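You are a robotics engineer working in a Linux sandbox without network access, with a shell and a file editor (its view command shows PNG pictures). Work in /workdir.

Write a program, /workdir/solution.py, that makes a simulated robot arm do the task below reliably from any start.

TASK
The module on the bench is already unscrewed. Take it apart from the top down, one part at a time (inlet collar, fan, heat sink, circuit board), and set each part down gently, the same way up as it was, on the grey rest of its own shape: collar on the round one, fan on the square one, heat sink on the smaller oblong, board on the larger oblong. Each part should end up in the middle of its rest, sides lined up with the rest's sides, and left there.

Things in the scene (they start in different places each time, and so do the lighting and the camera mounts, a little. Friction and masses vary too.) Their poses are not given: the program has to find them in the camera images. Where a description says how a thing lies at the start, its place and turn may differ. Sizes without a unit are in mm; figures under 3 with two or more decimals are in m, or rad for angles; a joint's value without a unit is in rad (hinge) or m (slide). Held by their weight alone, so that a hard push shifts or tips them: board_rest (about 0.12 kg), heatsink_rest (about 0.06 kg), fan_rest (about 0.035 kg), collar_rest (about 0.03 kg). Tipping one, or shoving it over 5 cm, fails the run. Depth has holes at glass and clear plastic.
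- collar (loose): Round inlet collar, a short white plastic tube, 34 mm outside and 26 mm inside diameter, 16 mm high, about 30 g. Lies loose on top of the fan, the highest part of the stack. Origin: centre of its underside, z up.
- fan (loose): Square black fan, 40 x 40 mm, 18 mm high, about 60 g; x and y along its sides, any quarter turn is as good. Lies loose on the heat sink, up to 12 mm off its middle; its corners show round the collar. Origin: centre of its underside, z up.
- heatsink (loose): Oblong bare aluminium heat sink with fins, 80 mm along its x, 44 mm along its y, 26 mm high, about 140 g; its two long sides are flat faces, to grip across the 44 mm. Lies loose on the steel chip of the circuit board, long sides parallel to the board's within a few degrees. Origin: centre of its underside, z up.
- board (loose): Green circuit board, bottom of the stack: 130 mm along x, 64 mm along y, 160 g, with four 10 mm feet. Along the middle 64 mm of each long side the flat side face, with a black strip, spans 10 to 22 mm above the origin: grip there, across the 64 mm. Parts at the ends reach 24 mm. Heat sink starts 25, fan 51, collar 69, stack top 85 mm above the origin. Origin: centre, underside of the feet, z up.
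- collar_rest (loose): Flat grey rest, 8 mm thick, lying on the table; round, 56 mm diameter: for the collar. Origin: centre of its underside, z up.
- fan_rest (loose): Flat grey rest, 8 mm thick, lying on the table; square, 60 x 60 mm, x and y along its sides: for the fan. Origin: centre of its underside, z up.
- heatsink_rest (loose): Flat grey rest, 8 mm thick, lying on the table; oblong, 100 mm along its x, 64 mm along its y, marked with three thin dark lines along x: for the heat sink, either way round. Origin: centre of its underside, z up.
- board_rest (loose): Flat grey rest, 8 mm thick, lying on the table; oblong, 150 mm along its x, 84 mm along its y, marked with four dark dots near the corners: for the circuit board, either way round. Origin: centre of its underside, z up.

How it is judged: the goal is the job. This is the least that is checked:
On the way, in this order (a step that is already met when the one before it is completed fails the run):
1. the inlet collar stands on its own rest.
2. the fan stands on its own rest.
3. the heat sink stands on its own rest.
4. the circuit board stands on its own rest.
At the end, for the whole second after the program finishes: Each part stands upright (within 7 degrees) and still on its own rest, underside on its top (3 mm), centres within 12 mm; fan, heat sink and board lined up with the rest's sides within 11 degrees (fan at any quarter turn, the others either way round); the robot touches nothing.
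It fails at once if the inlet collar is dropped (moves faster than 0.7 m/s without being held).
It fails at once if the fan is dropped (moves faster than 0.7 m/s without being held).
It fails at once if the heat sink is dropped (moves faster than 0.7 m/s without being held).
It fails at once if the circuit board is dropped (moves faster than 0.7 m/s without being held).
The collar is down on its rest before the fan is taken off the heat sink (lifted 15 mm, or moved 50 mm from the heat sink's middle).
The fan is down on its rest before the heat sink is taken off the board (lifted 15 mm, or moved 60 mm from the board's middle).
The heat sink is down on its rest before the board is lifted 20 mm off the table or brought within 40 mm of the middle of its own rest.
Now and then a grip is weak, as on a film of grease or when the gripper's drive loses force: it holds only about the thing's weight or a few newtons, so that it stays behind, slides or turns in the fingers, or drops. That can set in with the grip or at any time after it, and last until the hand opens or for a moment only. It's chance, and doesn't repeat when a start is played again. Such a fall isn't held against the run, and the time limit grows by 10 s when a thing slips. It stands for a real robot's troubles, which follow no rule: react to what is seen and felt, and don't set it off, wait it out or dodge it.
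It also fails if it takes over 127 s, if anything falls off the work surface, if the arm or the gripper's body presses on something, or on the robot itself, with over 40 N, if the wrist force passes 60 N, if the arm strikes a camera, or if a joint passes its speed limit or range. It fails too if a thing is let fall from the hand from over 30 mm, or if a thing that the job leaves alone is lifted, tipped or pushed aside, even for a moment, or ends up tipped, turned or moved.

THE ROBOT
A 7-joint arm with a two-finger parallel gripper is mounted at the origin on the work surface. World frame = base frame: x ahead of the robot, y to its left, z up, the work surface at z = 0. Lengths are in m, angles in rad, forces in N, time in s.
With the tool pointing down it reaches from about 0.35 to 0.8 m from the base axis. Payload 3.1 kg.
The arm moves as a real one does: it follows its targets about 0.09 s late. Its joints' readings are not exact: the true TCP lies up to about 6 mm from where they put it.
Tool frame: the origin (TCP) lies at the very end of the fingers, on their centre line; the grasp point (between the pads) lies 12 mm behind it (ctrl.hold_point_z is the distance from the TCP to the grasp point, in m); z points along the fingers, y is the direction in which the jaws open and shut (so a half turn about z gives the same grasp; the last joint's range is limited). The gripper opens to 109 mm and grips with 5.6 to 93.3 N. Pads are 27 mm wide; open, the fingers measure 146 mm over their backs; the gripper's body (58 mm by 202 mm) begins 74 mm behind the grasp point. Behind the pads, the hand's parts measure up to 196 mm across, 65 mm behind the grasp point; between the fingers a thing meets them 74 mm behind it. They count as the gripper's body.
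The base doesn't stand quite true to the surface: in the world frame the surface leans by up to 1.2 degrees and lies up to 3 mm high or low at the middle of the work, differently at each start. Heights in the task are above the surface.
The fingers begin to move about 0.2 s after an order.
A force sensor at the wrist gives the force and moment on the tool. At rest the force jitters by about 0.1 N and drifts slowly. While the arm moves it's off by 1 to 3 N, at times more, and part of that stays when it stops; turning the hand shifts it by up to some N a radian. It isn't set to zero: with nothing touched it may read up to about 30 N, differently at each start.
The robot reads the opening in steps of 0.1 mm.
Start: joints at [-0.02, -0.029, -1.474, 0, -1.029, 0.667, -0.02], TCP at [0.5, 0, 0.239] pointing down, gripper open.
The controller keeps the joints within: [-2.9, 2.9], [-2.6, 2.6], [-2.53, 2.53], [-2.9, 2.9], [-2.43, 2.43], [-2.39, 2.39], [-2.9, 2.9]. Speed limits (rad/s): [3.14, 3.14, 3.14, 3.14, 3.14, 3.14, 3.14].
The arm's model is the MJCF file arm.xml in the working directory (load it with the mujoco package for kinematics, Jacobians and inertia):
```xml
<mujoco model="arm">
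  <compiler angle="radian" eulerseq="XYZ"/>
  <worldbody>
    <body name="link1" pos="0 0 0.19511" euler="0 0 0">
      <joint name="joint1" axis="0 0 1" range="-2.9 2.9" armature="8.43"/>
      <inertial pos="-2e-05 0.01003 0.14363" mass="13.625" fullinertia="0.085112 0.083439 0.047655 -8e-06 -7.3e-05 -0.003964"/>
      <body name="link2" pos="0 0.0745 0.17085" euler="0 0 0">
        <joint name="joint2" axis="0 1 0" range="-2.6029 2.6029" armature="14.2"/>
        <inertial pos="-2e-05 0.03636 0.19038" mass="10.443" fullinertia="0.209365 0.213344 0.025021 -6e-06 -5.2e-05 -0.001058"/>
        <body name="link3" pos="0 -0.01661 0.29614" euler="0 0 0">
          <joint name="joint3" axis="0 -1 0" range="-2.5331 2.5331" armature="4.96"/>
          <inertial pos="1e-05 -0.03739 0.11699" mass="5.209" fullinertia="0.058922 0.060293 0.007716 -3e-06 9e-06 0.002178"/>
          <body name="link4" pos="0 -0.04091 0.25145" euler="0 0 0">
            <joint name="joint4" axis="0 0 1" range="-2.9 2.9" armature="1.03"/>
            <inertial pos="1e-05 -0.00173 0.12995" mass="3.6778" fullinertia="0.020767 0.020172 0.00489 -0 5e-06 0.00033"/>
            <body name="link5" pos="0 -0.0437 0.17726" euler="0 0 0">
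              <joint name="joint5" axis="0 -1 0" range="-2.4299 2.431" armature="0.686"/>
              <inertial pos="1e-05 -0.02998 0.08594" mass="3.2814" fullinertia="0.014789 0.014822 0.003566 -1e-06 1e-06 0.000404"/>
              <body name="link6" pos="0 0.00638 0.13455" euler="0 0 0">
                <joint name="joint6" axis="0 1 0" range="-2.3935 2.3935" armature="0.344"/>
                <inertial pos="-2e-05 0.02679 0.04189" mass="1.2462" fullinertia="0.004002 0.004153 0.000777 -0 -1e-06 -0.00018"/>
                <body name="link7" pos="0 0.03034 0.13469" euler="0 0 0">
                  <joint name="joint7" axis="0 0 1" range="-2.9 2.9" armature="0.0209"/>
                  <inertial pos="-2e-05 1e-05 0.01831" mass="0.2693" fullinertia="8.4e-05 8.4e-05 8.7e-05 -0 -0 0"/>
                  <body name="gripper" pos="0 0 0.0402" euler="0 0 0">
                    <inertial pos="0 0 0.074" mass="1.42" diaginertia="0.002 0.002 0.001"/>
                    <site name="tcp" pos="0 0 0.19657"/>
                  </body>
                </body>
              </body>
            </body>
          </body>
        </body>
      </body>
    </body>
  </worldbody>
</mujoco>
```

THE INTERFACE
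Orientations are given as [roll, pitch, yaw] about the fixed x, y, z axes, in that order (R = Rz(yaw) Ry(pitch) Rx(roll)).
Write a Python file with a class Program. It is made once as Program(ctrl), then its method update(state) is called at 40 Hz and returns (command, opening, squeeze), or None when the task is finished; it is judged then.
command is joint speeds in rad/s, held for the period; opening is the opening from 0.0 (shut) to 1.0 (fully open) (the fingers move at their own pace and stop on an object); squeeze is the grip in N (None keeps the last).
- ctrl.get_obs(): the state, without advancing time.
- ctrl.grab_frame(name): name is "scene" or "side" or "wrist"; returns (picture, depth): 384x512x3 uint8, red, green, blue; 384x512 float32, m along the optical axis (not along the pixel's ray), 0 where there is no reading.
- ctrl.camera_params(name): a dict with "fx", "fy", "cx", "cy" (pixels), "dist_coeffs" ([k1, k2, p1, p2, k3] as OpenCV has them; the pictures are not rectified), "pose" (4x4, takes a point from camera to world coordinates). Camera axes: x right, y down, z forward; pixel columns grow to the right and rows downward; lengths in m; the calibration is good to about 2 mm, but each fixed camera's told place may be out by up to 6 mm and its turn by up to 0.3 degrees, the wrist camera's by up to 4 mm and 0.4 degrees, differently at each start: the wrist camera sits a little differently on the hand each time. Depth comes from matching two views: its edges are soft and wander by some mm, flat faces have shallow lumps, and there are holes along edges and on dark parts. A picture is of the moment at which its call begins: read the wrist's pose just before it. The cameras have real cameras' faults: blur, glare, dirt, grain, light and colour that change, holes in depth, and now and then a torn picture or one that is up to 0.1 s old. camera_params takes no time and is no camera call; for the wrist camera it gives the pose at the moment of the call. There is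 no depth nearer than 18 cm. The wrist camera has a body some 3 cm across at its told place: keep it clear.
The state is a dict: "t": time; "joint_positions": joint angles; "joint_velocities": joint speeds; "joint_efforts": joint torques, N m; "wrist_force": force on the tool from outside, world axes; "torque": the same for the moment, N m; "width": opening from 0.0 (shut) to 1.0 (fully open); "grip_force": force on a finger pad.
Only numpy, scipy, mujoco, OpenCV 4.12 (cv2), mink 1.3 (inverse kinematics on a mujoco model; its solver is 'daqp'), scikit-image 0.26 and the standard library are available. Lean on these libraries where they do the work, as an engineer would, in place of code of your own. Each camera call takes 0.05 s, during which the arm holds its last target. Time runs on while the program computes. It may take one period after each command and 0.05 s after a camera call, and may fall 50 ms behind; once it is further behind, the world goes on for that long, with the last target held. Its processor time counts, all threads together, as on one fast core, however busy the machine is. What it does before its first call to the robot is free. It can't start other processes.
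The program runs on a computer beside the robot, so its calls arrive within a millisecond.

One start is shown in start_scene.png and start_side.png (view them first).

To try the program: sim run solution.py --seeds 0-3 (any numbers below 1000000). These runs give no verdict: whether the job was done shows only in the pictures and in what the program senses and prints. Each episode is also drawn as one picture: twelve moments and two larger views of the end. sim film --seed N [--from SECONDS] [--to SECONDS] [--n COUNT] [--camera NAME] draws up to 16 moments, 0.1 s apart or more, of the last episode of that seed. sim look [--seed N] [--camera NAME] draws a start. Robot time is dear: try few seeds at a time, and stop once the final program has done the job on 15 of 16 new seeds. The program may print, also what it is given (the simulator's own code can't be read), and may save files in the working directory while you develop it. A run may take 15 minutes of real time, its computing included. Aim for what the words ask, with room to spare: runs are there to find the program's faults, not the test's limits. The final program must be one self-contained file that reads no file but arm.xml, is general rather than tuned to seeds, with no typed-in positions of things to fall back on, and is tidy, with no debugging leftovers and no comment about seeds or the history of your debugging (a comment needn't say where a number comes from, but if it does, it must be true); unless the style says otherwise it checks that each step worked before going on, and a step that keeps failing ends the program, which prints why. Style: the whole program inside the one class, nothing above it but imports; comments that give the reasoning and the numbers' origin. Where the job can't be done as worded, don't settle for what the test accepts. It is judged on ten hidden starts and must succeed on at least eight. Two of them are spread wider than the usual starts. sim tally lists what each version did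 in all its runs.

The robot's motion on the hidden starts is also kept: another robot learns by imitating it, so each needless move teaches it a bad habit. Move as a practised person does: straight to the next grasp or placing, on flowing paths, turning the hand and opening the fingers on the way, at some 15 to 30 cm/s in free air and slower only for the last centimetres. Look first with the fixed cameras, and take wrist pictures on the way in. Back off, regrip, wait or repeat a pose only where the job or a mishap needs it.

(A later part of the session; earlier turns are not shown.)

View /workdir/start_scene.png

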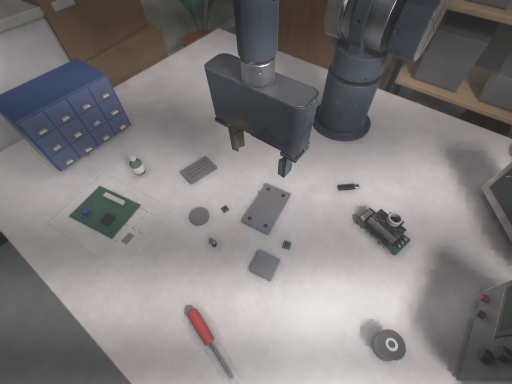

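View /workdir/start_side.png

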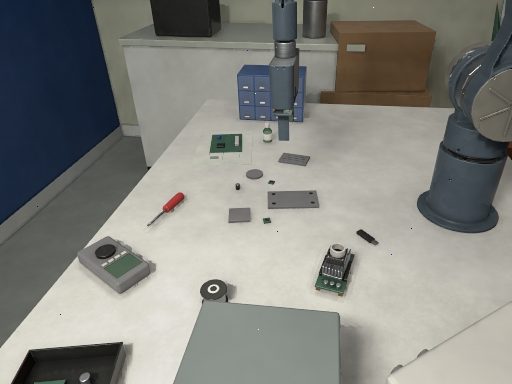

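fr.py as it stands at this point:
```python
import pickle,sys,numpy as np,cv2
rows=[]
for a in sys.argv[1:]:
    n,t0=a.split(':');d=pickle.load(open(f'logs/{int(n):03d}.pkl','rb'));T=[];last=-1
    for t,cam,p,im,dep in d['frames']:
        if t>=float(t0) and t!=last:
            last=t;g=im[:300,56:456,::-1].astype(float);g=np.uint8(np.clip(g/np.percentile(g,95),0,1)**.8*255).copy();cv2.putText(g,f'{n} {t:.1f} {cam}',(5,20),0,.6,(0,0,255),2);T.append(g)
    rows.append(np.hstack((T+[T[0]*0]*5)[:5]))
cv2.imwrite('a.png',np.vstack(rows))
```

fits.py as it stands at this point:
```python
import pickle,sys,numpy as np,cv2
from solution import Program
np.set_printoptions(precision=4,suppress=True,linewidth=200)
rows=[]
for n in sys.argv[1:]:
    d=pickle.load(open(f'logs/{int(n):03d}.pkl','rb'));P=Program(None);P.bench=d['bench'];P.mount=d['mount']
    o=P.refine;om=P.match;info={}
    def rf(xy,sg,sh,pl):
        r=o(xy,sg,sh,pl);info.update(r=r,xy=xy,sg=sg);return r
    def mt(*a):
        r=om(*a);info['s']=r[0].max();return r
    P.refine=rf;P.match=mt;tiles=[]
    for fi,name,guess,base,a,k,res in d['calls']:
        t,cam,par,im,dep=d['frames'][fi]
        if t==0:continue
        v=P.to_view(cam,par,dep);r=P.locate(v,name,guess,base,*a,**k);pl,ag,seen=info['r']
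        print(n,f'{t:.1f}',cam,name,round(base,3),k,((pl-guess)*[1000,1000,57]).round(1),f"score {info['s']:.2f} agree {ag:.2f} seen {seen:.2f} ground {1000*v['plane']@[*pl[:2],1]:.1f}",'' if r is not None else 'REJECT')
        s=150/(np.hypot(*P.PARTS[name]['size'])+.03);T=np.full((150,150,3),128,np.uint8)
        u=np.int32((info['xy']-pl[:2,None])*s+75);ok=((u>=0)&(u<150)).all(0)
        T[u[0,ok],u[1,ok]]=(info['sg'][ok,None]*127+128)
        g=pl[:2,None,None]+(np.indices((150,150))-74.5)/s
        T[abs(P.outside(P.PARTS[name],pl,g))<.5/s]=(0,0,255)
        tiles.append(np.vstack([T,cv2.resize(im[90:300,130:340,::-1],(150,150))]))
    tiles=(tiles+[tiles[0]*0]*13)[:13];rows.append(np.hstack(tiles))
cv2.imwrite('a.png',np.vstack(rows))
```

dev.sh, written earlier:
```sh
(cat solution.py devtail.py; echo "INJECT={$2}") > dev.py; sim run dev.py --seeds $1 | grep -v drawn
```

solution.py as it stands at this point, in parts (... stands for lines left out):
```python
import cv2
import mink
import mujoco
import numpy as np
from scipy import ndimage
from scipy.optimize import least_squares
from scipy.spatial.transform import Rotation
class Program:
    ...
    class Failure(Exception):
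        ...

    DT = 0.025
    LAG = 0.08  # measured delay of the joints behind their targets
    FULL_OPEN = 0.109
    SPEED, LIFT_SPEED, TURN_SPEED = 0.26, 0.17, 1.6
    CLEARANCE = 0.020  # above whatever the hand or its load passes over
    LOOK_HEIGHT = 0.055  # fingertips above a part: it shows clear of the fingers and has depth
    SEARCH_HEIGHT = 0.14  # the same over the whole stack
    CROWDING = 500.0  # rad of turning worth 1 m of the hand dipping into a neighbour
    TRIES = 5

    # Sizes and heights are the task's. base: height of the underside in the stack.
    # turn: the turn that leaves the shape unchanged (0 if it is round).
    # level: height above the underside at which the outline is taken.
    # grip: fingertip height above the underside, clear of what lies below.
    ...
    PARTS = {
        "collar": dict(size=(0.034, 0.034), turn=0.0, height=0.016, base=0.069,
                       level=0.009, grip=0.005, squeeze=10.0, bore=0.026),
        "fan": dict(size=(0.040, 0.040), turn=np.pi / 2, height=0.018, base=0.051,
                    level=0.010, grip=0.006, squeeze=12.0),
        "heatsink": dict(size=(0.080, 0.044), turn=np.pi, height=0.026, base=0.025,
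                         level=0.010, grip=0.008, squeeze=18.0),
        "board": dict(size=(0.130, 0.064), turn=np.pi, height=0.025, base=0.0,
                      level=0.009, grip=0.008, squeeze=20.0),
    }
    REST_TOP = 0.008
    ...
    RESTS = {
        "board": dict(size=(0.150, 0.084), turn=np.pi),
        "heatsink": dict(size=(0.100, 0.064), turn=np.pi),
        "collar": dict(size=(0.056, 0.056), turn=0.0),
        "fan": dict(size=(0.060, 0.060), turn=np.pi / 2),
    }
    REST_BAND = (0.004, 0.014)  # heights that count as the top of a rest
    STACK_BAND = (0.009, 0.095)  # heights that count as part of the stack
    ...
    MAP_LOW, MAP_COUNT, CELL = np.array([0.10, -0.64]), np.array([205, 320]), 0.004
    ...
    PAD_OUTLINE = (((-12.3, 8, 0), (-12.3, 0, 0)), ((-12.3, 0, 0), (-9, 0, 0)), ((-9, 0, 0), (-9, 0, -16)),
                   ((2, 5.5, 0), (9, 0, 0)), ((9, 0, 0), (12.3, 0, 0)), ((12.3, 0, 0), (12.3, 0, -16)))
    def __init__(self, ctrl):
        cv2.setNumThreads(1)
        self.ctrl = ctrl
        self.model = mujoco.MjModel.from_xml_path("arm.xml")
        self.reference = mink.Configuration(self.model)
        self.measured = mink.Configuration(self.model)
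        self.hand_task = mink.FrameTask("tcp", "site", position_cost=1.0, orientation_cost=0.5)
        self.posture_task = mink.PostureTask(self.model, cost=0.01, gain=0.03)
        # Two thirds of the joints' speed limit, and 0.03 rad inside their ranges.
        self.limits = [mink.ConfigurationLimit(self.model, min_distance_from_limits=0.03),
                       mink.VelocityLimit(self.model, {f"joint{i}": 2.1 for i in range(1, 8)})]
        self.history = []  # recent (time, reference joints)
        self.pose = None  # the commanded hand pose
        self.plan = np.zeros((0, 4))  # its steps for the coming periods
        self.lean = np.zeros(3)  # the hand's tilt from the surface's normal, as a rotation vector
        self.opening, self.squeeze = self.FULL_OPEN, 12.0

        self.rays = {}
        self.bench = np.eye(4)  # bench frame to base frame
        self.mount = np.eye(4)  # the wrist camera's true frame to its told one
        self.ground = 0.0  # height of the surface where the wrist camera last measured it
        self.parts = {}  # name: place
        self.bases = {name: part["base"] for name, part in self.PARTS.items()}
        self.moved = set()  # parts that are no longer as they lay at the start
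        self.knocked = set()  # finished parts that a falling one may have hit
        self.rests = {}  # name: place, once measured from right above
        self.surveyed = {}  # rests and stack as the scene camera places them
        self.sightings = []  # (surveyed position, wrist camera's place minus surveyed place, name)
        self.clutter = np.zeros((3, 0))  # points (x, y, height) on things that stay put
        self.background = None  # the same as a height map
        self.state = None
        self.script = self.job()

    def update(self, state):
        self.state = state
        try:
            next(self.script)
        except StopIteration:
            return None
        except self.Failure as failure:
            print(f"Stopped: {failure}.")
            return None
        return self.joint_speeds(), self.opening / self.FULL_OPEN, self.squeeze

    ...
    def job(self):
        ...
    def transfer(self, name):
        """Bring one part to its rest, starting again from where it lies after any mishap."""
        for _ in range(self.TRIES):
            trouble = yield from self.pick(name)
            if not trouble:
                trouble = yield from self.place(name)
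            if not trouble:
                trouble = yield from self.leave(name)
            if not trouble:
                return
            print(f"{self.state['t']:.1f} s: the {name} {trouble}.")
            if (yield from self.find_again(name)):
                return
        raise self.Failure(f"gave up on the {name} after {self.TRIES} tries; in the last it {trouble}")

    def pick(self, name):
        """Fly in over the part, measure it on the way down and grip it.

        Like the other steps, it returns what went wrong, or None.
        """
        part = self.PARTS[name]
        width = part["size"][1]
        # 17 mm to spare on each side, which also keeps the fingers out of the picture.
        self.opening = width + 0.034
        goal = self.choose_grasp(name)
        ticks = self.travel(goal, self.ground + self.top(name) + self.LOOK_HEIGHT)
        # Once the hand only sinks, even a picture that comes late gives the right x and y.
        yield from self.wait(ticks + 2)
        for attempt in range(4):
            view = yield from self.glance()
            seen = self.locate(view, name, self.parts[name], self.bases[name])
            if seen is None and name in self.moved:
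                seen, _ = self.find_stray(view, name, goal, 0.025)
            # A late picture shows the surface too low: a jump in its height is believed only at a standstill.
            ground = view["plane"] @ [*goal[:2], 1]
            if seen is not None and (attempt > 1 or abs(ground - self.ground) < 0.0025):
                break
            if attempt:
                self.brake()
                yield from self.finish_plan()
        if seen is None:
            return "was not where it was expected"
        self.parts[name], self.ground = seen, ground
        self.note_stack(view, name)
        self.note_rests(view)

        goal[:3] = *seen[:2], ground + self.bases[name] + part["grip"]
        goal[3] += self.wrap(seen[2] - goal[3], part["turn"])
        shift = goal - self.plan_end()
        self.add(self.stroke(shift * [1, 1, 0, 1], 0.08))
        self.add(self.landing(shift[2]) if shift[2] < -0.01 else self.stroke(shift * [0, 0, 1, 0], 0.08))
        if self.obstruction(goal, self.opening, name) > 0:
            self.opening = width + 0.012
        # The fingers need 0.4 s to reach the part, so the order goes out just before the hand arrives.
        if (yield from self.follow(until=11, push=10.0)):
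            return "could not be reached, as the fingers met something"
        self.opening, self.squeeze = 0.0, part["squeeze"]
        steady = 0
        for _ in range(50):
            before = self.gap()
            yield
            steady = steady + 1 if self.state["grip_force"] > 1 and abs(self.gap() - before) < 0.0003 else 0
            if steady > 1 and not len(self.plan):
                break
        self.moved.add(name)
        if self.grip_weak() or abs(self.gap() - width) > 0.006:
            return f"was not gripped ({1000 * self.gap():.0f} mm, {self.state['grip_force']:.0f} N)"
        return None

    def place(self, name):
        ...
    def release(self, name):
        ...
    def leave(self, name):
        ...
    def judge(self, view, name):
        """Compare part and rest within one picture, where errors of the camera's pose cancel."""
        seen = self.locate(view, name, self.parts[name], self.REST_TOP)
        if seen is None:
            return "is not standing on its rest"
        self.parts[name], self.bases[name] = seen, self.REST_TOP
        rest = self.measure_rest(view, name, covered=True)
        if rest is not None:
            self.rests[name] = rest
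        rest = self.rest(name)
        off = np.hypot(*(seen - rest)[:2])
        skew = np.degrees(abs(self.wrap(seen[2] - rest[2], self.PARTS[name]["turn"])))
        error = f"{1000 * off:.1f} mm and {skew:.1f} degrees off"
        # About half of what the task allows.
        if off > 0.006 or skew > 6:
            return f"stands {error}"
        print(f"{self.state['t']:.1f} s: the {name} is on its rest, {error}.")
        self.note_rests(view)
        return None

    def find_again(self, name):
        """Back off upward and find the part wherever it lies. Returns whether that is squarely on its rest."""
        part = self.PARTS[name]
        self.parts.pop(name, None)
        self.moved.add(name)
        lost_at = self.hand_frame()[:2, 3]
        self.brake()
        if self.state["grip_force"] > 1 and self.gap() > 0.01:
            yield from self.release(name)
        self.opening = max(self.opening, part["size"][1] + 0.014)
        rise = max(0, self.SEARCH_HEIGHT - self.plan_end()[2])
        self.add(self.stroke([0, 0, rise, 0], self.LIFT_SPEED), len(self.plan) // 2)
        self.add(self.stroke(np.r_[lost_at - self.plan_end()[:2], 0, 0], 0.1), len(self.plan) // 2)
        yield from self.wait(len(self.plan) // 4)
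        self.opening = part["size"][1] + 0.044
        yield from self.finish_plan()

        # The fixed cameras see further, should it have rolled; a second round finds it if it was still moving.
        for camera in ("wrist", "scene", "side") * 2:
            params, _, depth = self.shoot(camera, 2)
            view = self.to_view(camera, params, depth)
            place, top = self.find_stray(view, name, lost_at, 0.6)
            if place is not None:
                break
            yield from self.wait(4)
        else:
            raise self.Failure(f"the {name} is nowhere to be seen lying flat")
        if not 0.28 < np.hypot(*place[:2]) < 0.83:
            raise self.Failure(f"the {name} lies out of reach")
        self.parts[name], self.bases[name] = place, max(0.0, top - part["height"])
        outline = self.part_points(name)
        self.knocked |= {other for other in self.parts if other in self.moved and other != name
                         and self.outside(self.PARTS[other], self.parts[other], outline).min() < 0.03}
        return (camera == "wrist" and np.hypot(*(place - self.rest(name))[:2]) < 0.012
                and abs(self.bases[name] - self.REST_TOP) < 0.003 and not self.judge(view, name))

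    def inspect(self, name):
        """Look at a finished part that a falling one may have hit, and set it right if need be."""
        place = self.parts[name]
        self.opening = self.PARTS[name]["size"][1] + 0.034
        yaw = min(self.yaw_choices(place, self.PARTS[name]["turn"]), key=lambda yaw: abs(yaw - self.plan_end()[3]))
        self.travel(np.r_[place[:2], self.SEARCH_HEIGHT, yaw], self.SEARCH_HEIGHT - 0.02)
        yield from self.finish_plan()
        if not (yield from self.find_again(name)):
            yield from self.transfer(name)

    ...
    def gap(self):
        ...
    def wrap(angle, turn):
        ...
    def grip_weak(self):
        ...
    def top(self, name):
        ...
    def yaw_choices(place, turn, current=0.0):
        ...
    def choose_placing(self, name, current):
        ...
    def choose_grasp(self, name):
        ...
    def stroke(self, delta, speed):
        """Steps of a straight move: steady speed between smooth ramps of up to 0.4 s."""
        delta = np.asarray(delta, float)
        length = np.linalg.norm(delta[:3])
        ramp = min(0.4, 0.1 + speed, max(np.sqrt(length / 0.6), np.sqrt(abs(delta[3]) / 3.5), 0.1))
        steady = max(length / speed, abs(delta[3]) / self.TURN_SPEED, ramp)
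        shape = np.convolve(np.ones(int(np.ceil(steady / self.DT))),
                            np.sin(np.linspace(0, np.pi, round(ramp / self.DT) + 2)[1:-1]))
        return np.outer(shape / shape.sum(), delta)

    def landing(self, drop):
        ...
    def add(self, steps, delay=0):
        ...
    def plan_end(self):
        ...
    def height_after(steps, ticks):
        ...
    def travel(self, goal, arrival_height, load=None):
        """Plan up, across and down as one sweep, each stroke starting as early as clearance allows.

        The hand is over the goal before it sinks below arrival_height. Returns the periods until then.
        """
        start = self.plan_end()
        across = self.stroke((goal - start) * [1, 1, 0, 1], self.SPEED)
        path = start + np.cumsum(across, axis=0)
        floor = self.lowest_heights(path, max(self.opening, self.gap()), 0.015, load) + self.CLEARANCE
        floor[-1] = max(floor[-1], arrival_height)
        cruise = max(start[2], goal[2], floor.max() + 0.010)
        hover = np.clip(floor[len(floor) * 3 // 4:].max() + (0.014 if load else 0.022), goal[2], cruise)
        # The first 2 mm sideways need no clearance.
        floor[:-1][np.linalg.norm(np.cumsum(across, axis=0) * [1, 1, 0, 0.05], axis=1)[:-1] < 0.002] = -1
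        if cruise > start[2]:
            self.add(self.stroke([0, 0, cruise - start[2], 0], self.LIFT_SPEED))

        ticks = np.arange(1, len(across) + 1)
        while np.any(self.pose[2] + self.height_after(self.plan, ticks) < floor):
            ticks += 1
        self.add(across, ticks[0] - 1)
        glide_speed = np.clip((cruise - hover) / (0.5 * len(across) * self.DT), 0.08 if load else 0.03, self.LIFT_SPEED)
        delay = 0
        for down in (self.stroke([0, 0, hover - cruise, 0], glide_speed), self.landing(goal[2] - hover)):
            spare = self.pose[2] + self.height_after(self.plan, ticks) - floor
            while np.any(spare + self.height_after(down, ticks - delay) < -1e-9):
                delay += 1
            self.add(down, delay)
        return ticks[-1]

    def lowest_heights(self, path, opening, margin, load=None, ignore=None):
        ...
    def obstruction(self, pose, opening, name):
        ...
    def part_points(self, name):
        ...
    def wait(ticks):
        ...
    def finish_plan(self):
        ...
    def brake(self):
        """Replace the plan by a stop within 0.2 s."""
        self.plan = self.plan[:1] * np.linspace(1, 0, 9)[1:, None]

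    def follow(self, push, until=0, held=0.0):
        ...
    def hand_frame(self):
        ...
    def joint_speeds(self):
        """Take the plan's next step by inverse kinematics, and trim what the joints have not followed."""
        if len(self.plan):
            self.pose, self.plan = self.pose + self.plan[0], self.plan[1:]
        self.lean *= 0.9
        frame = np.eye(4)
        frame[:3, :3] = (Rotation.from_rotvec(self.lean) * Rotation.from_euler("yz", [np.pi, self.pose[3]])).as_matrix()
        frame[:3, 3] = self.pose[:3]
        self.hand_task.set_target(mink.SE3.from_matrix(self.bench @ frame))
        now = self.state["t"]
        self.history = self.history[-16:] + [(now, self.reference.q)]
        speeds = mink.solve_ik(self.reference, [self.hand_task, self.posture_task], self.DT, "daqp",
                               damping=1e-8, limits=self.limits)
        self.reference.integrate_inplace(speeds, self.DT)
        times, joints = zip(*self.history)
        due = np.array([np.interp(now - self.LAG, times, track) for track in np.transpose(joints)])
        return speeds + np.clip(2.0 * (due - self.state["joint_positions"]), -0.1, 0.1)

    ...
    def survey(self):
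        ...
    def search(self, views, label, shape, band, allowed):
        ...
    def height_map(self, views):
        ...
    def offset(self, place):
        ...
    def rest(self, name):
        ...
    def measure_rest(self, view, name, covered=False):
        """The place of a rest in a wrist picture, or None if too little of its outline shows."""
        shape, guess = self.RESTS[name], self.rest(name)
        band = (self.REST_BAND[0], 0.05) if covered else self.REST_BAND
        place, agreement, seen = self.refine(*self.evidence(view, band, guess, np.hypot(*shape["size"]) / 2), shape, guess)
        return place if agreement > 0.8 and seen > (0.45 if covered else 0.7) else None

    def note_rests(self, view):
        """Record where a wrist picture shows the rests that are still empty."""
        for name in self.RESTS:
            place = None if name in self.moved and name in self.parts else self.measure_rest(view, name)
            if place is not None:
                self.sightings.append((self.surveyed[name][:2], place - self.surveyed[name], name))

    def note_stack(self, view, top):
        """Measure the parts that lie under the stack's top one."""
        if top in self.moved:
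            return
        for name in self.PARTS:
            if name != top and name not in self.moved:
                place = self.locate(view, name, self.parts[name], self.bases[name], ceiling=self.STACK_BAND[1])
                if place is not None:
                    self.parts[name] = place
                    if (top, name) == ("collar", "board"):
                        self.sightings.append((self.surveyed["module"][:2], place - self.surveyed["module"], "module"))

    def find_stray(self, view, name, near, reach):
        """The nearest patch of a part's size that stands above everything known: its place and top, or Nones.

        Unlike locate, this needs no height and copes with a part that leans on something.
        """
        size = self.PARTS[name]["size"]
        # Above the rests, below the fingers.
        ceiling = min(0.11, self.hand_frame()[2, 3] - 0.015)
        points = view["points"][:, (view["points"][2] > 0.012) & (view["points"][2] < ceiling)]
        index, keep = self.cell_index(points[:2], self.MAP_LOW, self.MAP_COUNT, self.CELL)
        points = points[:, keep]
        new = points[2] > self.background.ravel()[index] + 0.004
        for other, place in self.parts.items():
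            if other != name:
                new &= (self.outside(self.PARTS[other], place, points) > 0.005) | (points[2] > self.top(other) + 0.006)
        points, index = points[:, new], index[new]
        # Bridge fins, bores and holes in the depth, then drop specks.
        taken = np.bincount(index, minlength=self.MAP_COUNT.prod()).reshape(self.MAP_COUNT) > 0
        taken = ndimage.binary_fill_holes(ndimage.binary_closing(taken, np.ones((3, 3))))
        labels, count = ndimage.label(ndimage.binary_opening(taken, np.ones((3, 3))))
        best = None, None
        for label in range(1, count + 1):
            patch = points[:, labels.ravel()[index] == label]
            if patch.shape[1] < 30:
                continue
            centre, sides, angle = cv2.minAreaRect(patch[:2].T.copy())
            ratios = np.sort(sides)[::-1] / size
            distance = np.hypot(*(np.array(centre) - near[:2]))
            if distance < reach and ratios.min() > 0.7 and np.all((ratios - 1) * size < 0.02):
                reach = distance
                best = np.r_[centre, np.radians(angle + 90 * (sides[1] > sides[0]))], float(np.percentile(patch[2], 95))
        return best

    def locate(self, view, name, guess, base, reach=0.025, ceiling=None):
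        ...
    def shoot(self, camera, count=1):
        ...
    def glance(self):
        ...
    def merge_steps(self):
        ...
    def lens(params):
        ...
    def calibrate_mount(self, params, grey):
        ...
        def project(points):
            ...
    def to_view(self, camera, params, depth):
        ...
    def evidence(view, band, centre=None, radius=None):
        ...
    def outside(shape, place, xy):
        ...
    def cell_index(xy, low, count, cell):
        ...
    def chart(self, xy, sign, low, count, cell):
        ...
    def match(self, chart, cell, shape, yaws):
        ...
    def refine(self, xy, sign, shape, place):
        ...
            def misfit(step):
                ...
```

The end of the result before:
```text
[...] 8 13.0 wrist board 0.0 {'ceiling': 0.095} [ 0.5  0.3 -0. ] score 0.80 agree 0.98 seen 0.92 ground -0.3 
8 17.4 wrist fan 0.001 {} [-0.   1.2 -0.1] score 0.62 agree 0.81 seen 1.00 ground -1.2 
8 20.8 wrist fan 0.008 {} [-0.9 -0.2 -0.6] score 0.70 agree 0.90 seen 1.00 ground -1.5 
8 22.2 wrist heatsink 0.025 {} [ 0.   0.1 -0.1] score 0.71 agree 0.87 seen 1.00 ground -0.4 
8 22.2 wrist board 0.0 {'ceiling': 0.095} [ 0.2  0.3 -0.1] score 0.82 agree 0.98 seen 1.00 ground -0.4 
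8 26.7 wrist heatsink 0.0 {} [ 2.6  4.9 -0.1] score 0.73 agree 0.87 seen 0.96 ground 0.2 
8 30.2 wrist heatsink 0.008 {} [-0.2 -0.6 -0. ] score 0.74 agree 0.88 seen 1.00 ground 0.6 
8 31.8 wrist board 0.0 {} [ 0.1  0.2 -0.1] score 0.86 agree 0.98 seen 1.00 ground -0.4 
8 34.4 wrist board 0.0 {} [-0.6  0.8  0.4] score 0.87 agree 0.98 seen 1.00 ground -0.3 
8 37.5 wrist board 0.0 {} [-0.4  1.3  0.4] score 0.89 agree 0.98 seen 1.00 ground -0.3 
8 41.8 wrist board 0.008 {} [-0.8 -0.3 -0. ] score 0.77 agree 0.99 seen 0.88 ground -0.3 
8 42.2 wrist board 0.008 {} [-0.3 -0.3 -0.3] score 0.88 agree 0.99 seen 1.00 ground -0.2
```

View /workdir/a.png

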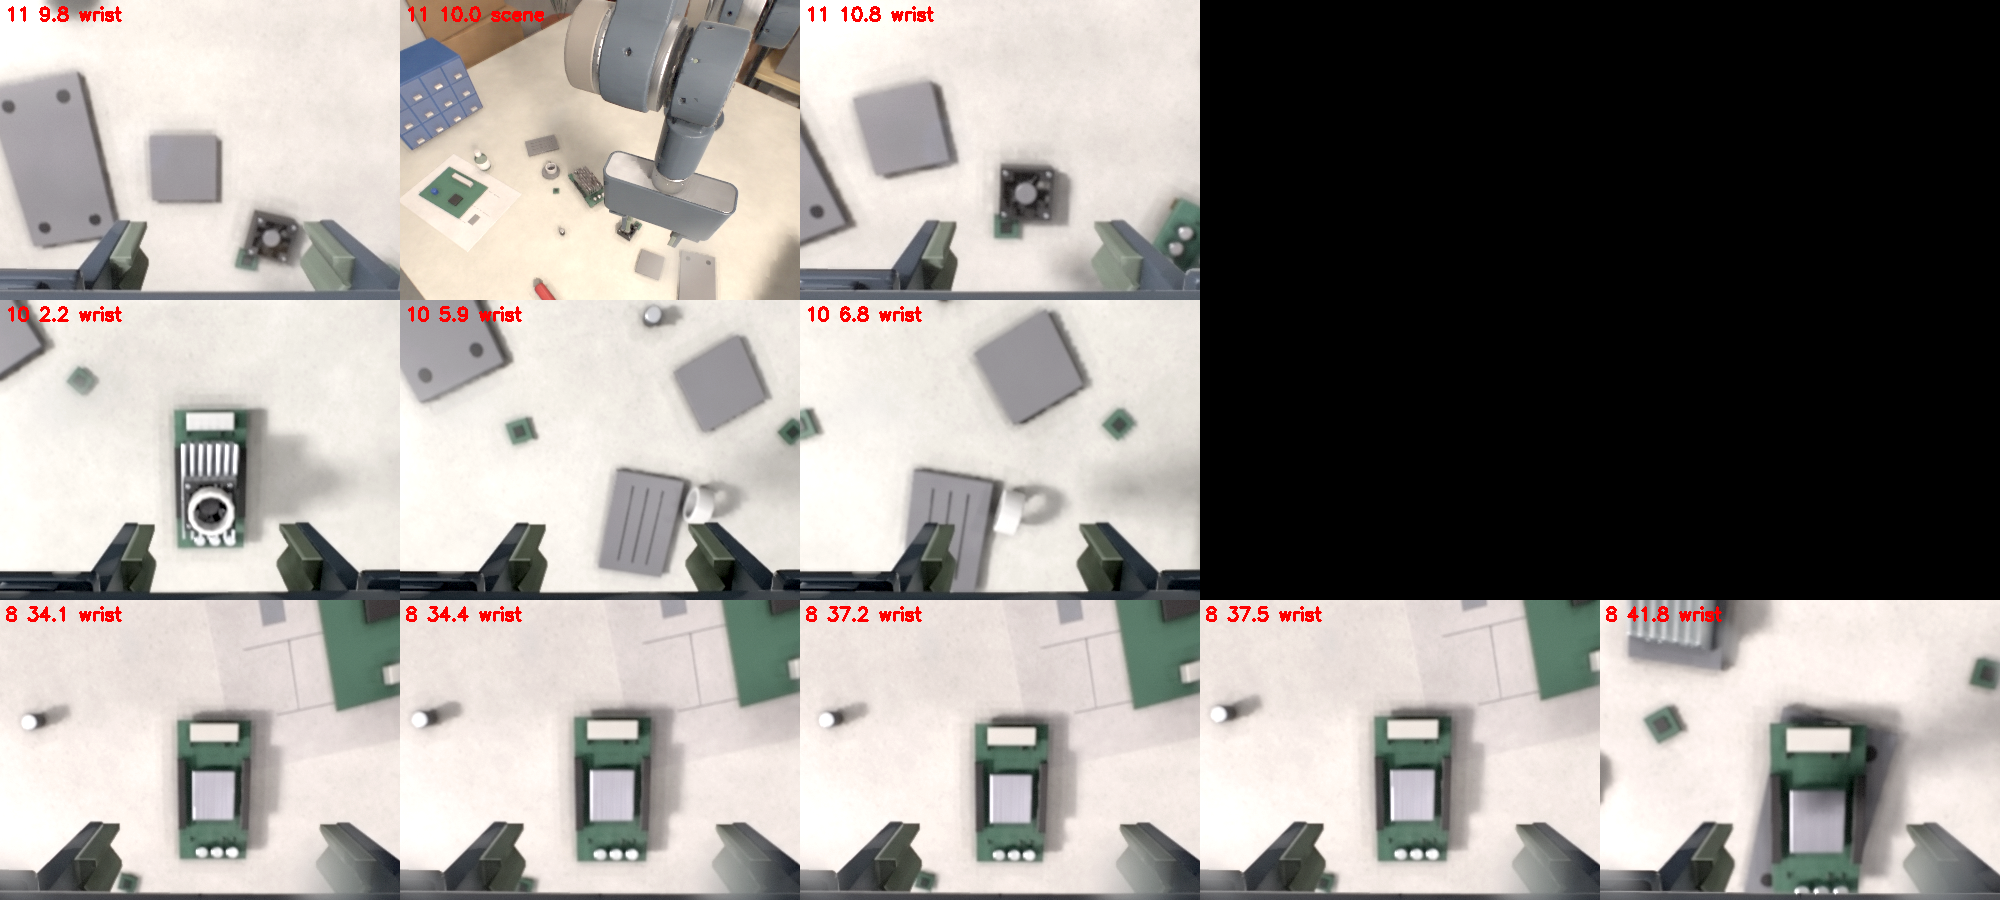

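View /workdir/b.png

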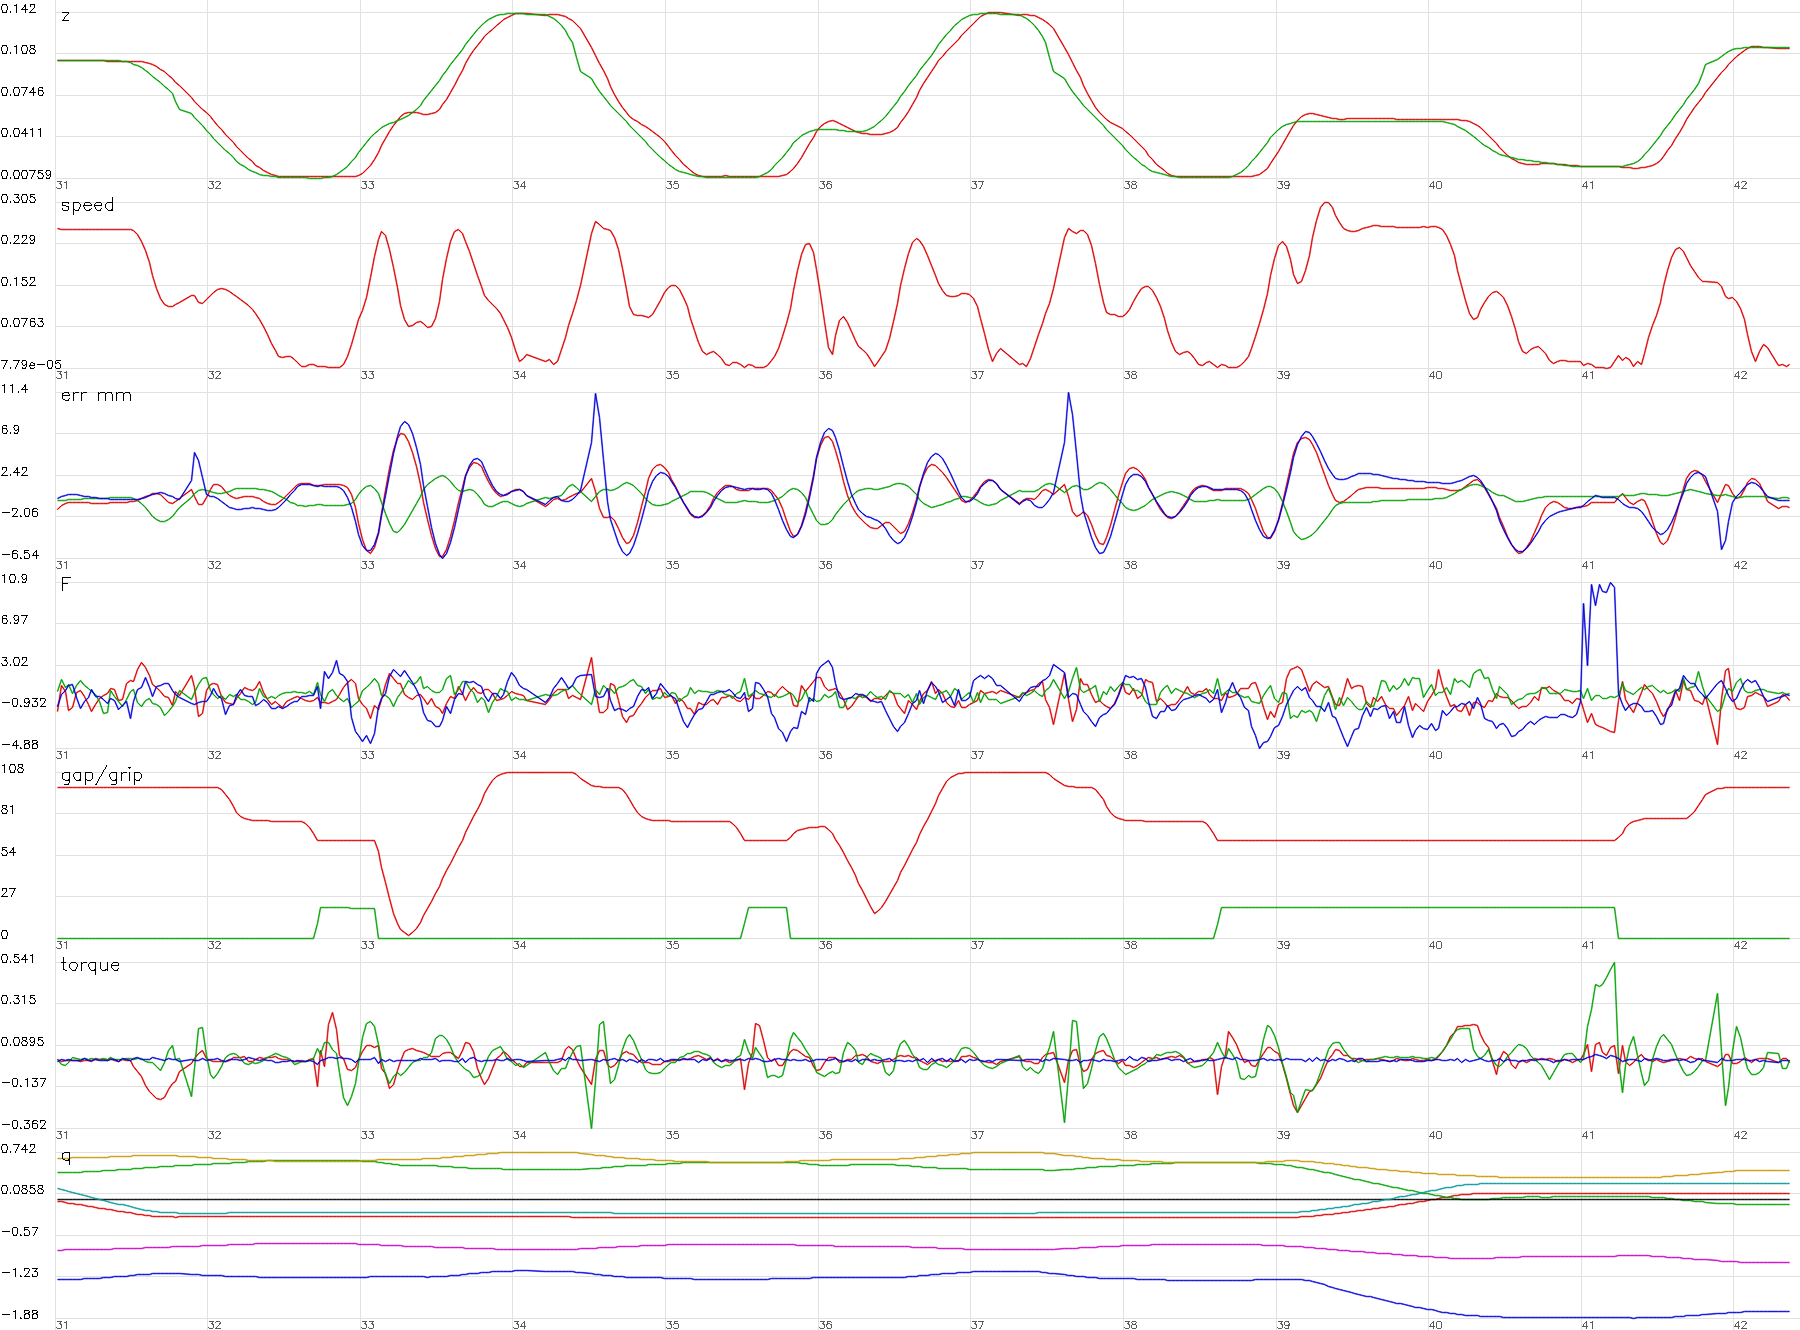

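```bash
cd /workdir; cat > ed.py <<'E'
s=open('solution.py').read()
def rep(a,b):
    global s
    assert s.count(a)==1,(s.count(a),a)
    s=s.replace(a,b)
rep("self.plan = self.plan[:1] * np.linspace(1, 0, 9)[1:, None]","if len(self.plan):\n            self.plan = np.outer(np.linspace(1, 0, 9)[1:], self.plan[0])")
rep('''            seen = self.locate(view, name, self.parts[name], self.bases[name])
            if seen is None and name in self.moved:
                seen, _ = self.find_stray(view, name, goal, 0.025)
''','''            seen = self.find_stray(view, name, goal, 0.03) if name in self.moved else None
            exact = self.locate(view, name, self.parts[name], self.bases[name])
            if exact is not None and (seen is None or np.hypot(*(exact - seen)[:2]) < 0.004):
                seen = exact
''')
rep('''        self.state = state
''','''        self.state = state
        if state["grip_force"] > 1 and self.gap() > 0.025:
            self.last_held = self.hand_frame()[:2, 3]
''')
rep("        self.knocked = set()","        self.last_held = None  # where the hand last felt a part\n        self.knocked = set()")
rep('''            if (yield from self.find_again(name)):
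                return
''','''            if (yield from self.find_again(name, self.parts.get(name, self.last_held)[:2])):
                return
''')
rep("if not (yield from self.find_again(name)):","if not (yield from self.find_again(name, place[:2])):")
rep('''    def find_again(self, name):
        """Back off upward and find the part wherever it lies. Returns whether that is squarely on its rest."""''','''    def find_again(self, name, near):
        """Rise over where the part should be and find it. Returns whether it stands squarely on its rest."""''')
rep("        lost_at = self.hand_frame()[:2, 3]\n","")
rep("rise = max(0, self.SEARCH_HEIGHT - self.plan_end()[2])","rise = max(0, self.search_height(name) - self.plan_end()[2])")
rep("np.r_[lost_at - self.plan_end()[:2], 0, 0], 0.1), len(self.plan) // 2)","np.r_[near - self.plan_end()[:2], 0, 0], 0.15), len(self.plan) // 2)")
rep("        self.opening = part[\"size\"][1] + 0.044\n","        self.opening = min(part[\"size\"][1] + 0.06, self.FULL_OPEN)\n")
rep("place, top = self.find_stray(view, name, lost_at, 0.6)","place = self.find_stray(view, name, near, 0.6)")
rep('''            if place is not None:
                break
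            yield from self.wait(4)
''','''            if camera == "wrist":
                self.note_rests(view, besides=name)
            if place is not None:
                break
            yield from self.wait(4)
''')
rep('''f"the {name} is nowhere to be seen lying flat"''','''f"the {name} has tipped over or is out of sight"''')
rep("        self.parts[name], self.bases[name] = place, max(0.0, top - part[\"height\"])\n","        self.parts[name] = place\n")
rep('''    def inspect(self''','''    def search_height(self, name):
        """High enough for a wide view, and to see the part should it still lie on the stack."""
        part = self.PARTS[name]
        return self.ground + max(0.11, part["base"] + part["height"] + self.LOOK_HEIGHT)

    def inspect(self''')
rep("self.travel(np.r_[place[:2], self.SEARCH_HEIGHT, yaw], self.SEARCH_HEIGHT - 0.02)","self.travel(np.r_[place[:2], self.search_height(name), yaw], 0.0)")
rep("    SEARCH_HEIGHT = 0.14  # the same over the whole stack\n","")
rep('''    def note_rests(self, view):''','''    def note_rests(self, view, besides=None):''')
rep('''            place = None if name in self.moved and name in self.parts else self.measure_rest(view, name)
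            if place is not None:
                self.sightings''','''            place = None if name in self.done or name == besides else self.measure_rest(view, name)
            if place is None:
                continue
            change = place - self.rest(name)
            if name in self.rests or self.moved and (np.hypot(*change[:2]) > 0.007 or abs(change[2]) > 0.09):
                # More than the cameras err by: a falling part has shifted it.
                self.rests[name] = place
            else:
                self.sightings''')
rep('''        self.note_rests(view)
        return None''','''        self.done.add(name)
        self.note_rests(view)
        return None''')
rep("        self.last_held = None","        self.done = set()  # parts that have been seen on their rests\n        self.last_held = None")
rep('''{other for other in self.parts if other in self.moved and other != name
                         and self.outside''','''{other for other in self.done - {name}
                         if self.outside''')
rep('''that stands above everything known: its place and top, or Nones.

        Unlike locate, this needs no height and copes with a part that leans on something.
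        """
        size = self.PARTS[name]["size"]
''','''that stands above everything known, or None.

        Unlike locate, this copes with a part that leans on something, and it measures the part's base height.
        """
        size, height = self.PARTS[name]["size"], self.PARTS[name]["height"]
''')
rep('''        new = points[2] > self.background.ravel()[index] + 0.004
        for other, place in self.parts.items():
            if other != name:
                new &= (self.outside(self.PARTS[other], place, points) > 0.005) | (points[2] > self.top(other) + 0.006)
        points, index = points[:, new], index[new]
''','''        below = self.background.ravel()[index]
        for other, place in self.parts.items():
            if other != name:
                below = np.maximum(below, self.top(other) * (self.outside(self.PARTS[other], place, points) < 0.005))
        new = points[2] > below + 0.005
        points, index, below = points[:, new], index[new], below[new]
''')
rep("best = None, None","best = None")
rep('''            patch = points[:, labels.ravel()[index] == label]
''','''            member = labels.ravel()[index] == label
            patch = points[:, member]
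''')
rep('''            if distance < reach and ratios.min() > 0.7 and np.all((ratios - 1) * size < 0.02):
                reach = distance
                best = np.r_[centre, np.radians(angle + 90 * (sides[1] > sides[0]))], float(np.percentile(patch[2], 95))
''','''            base = max(0.0, np.percentile(patch[2], 95) - height)
            # On its side it would stand taller than what lies beneath can explain.
            flat = base < max(below[member].max(), self.REST_TOP) + 0.007
            if distance < reach and flat and ratios.min() > 0.7 and np.all((ratios - 1) * size < 0.02):
                reach, self.bases[name] = distance, base
                best = np.r_[centre, np.radians(angle + 90 * (sides[1] > sides[0]))]
''')
rep("ramp = min(0.4, 0.1 + speed, max(np.sqrt(length / 0.6), np.sqrt(abs(delta[3]) / 3.5), 0.1))","ramp = min(0.45, 0.12 + 1.4 * speed, max(np.sqrt(length / 0.4), np.sqrt(abs(delta[3]) / 3.5), 0.1))")
rep("smooth ramps of up to 0.4 s","smooth ramps of up to 0.45 s")
rep('''            self.add(down, delay)
''','''            self.add(down, delay)
            # The landing takes over as the glide slows.
            delay += max(0, len(down) - 13)
''')
open('solution.py','w').write(s)
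E
python ed.py; cat > t3.py <<'E'
import pickle,numpy as np
from solution import Program
np.set_printoptions(precision=3,suppress=True,linewidth=200)
class C:
    def __init__(s,d):s.f=list(d['frames'])
    def camera_params(s,n):return s.f[0][2]
    def grab_frame(s,n):return s.f.pop(0)[3:]
import os
for k in range(len(os.listdir('logs'))):
    d=pickle.load(open(f'logs/{k:03d}.pkl','rb'))
    if not d['frames']:continue
    P=Program(C(d));P.update(d['log'][0]);b=P.parts['board']
    dist=P.outside(P.PARTS['board'],b,P.clutter);m=dist<.04
    print(k,b,P.mount[:3,3]*1000,m.sum(),P.clutter[2,m].max(initial=0).round(3),dist.min().round(3), [round(P.choose_placing(n,0)[1],2) for n in P.RESTS])
E
python t3.py
```

```text
0 [0.459 0.087 1.602] [ 2.798 -3.3   -0.041] 0 0.0 0.187 [np.float64(0.1), np.float64(0.04), np.float64(0.0), np.float64(0.04)]
1 [0.567 0.182 1.38 ] [-1.202 -3.704  1.507] 0 0.0 0.105 [np.float64(0.28), np.float64(0.6), np.float64(0.0), np.float64(0.41)]
2 [0.507 0.224 2.697] [-0.803 -3.97  -0.63 ] 0 0.0 0.088 [np.float64(0.53), np.float64(0.44), np.float64(0.0), np.float64(0.13)]
3 [ 0.414 -0.182  1.556] [-0.001 -1.384  2.118] 0 0.0 0.062 [np.float64(0.4), np.float64(0.03), np.float64(0.0), np.float64(0.54)]
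4 [0.571 0.337 1.944] [-0.     0.122 -2.036] 19 0.041 0.021 [np.float64(0.39), np.float64(0.05), np.float64(0.0), np.float64(0.16)]
5 [ 0.649 -0.13   1.23 ] [-0.799  1.751 -0.367] 0 0.0 0.084 [np.float64(0.54), np.float64(0.32), np.float64(0.0), np.float64(0.4)]
6 [ 0.57  -0.08   2.674] [-1.201 -2.177  3.563] 0 0.0 0.11 [np.float64(0.2), np.float64(0.42), np.float64(0.0), np.float64(0.38)]
7 [ 0.544 -0.01   0.221] [ 0.799 -1.668  1.63 ] 0 0.0 0.053 [np.float64(0.37), np.float64(0.28), np.float64(0.0), np.float64(0.05)]
8 [ 0.629 -0.18   3.086] [ 1.199 -2.443  1.427] 14 0.024 0.018 [np.float64(0.16), np.float64(0.3), np.float64(0.0), np.float64(0.12)]
9 [0.488 0.238 2.574] [-1.203 -3.969 -0.63 ] 0 0.0 0.12 [np.float64(0.44), np.float64(0.02), np.float64(0.0), np.float64(0.36)]
10 [ 0.443 -0.237  0.005] [ 2.798 -2.893 -1.588] 18 0.038 0.014 [np.float64(0.41), np.float64(0.2), np.float64(0.0), np.float64(0.52)]
11 [ 0.496 -0.069  1.299] [-1.601 -1.281  1.731] 0 0.0 0.091 [np.float64(0.5), np.float64(0.49), np.float64(0.0), np.float64(0.34)]
```

```bash
cd /workdir; cat > t4.py <<'E'
import pickle,numpy as np,os
from solution import Program
np.set_printoptions(precision=2,suppress=True,linewidth=200)
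for k in range(len(os.listdir('logs'))):
    d=pickle.load(open(f'logs/{k:03d}.pkl','rb'))
    if not d['frames']:continue
    P=Program(None);P.bench=d['bench'];P.mount=d['mount'];A=[];b=[];ys=[]
    for fi,name,guess,base,a,kw,res in d['calls']:
        t,cam,par,im,dep=d['frames'][fi]
        if cam!='wrist' or base!=P.PARTS[name]['base'] or kw or t==0 or res is None:continue
        v=P.to_view(cam,par,dep);g=d['surveyed'].get('stack',d['surveyed'].get('module'))
        r=P.locate(v,'board',g,0,ceiling=.095)
        if r is None:continue
        x=par['pose'][:2,0];yaw=np.arctan2(x[0],-x[1]);c,s=np.cos(yaw),np.sin(yaw);ys.append(yaw)
        A+=[[1,0,c,-s],[0,1,s,c]];b+=list((r-g)[:2]*1000)
    if len(ys)>2 and np.ptp(ys)>.8:print(k,np.array(ys),'bias fwd,left',np.linalg.lstsq(A,b,rcond=None)[0][2:],d['mount'][:3,3]*1000)
E
python t4.py
```

```text
0 [ 0.    0.12 -1.52 -1.54] bias fwd,left [ 0.37 -0.21] [ 2.8  -3.3  -0.04]
1 [ 0.   -0.18 -1.77  1.38] bias fwd,left [-0.24  0.23] [-1.2  -3.7   1.51]
3 [-0.    0.01  1.56  1.55] bias fwd,left [-0.57  0.1 ] [-0.   -1.38  2.12]
4 [ 0.    0.37 -1.19 -1.19] bias fwd,left [-0.05 -0.15] [-0.    0.12 -2.04]
5 [-0.   -0.39 -1.88  1.22] bias fwd,left [ 0.27 -0.49] [-0.8   1.75 -0.37]
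```

```bash
cd /workdir; sh dev.sh 8-9 "'collar':(1.3,10),'fan':(0.8,10),'heatsink':(0.9,10),'board':(0.9,10)"; sh dev.sh 12-13 "'collar':(0.3,10),'fan':(0.35,10),'heatsink':(0.4,10),'board':(1.3,10)"
```

```text
seed 8: ran (20.27 s, 0.45 s of it while the program computed)
  peaks (forces smoothed over 0.04 s; joint_speed as a share of its limit): {'wrist_N': 13.53, 'joint_speed': 0.2}
  printed:
    /workdir/logs/013.pkl
    inject collar 4.58
    5.2 s: the collar slipped out of the fingers.
    8.5 s: the collar could not be reached, as the fingers met something.
    11.5 s: the collar could not be reached, as the fingers met something.
    14.4 s: the collar could not be reached, as the fingers met something.
    17.4 s: the collar could not be reached, as the fingers met something.
    Stopped: gave up on the collar after 5 tries; in the last it could not be reached, as the fingers met something.
seed 9: ran (45.77 s, 0.39 s of it while the program computed)
  peaks (forces smoothed over 0.04 s; joint_speed as a share of its limit): {'wrist_N': 11.6, 'joint_speed': 0.45}
  printed:
    /workdir/logs/012.pkl
    inject collar 4.09
    5.4 s: the collar is on its rest, 1.6 mm and 0.0 degrees off.
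    inject fan 8.39
    9.0 s: the fan slipped out of the fingers.
    15.3 s: the fan is on its rest, 2.0 mm and 0.6 degrees off.
    inject heatsink 19.07
    19.7 s: the heatsink slipped out of the fingers.
    24.4 s: the heatsink was put back, as the grip went weak.
    30.1 s: the heatsink is on its rest, 1.3 mm and 1.2 degrees off.
    31.5 s: the collar is on its rest, 1.8 mm and 0.0 degrees off.
    inject board 35.19
    35.8 s: the board slipped out of the fingers.
    42.9 s: the board is on its rest, 1.7 mm and 0.1 degrees off.
    44.3 s: the fan is on its rest, 2.0 mm and 0.6 degrees off.
    All four parts stand on their rests.
2 run
seed 12: ran (7.83 s, 0.41 s of it while the program computed)
  peaks (forces smoothed over 0.04 s; joint_speed as a share of its limit): {'wrist_N': 3.05, 'joint_speed': 0.21}
  printed:
    /workdir/logs/014.pkl
    inject collar 3.03
    3.6 s: the collar slipped out of the fingers.
    Stopped: the collar has tipped over or is out of sight.
seed 13: ran (8.12 s, 0.39 s of it while the program computed)
  peaks (forces smoothed over 0.04 s; joint_speed as a share of its limit): {'wrist_N': 2.9, 'joint_speed': 0.16}
  printed:
    /workdir/logs/015.pkl
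    inject collar 3.29
    3.9 s: the collar slipped out of the fingers.
    Stopped: the collar has tipped over or is out of sight.
2 run
```

```bash
cd /workdir; python fr.py 13:5 14:1 15:1; python fits.py 13 >x.txt; cut -c1-120 x.txt; python fr.py 13:5 14:1 15:1
```

View /workdir/a.png

```text
13 2.2 wrist collar 0.069 {} [0.3 2.4 0. ] score 0.75 agree 0.94 seen 1.00 ground -0.3 
13 2.2 wrist fan 0.051 {'ceiling': 0.095} [ 1.6  3.8 -1.3] score 0.78 agree 0.91 seen 0.92 ground -0.3 
13 2.2 wrist heatsink 0.025 {'ceiling': 0.095} [-0.8 -0.7 -0.9] score 0.72 agree 0.84 seen 0.96 ground -0.2 
13 2.2 wrist board 0.0 {'ceiling': 0.095} [ 1.2  1.1 -0.1] score 0.79 agree 0.92 seen 1.00 ground -0.2 
13 7.7 wrist collar 0.001 {} [-0.4  0.7  0. ] score 0.71 agree 0.97 seen 1.00 ground 0.4 
13 10.3 wrist collar 0.001 {} [-0.5  0.3  0. ] score 0.70 agree 0.97 seen 1.00 ground 0.4 
13 13.3 wrist collar 0.001 {} [ 1.2 -0.1  0. ] score 0.69 agree 0.96 seen 1.00 ground -1.6 
13 16.2 wrist collar 0.001 {} [0.3 0.1 0. ] score 0.70 agree 0.95 seen 1.00 ground 0.5
```

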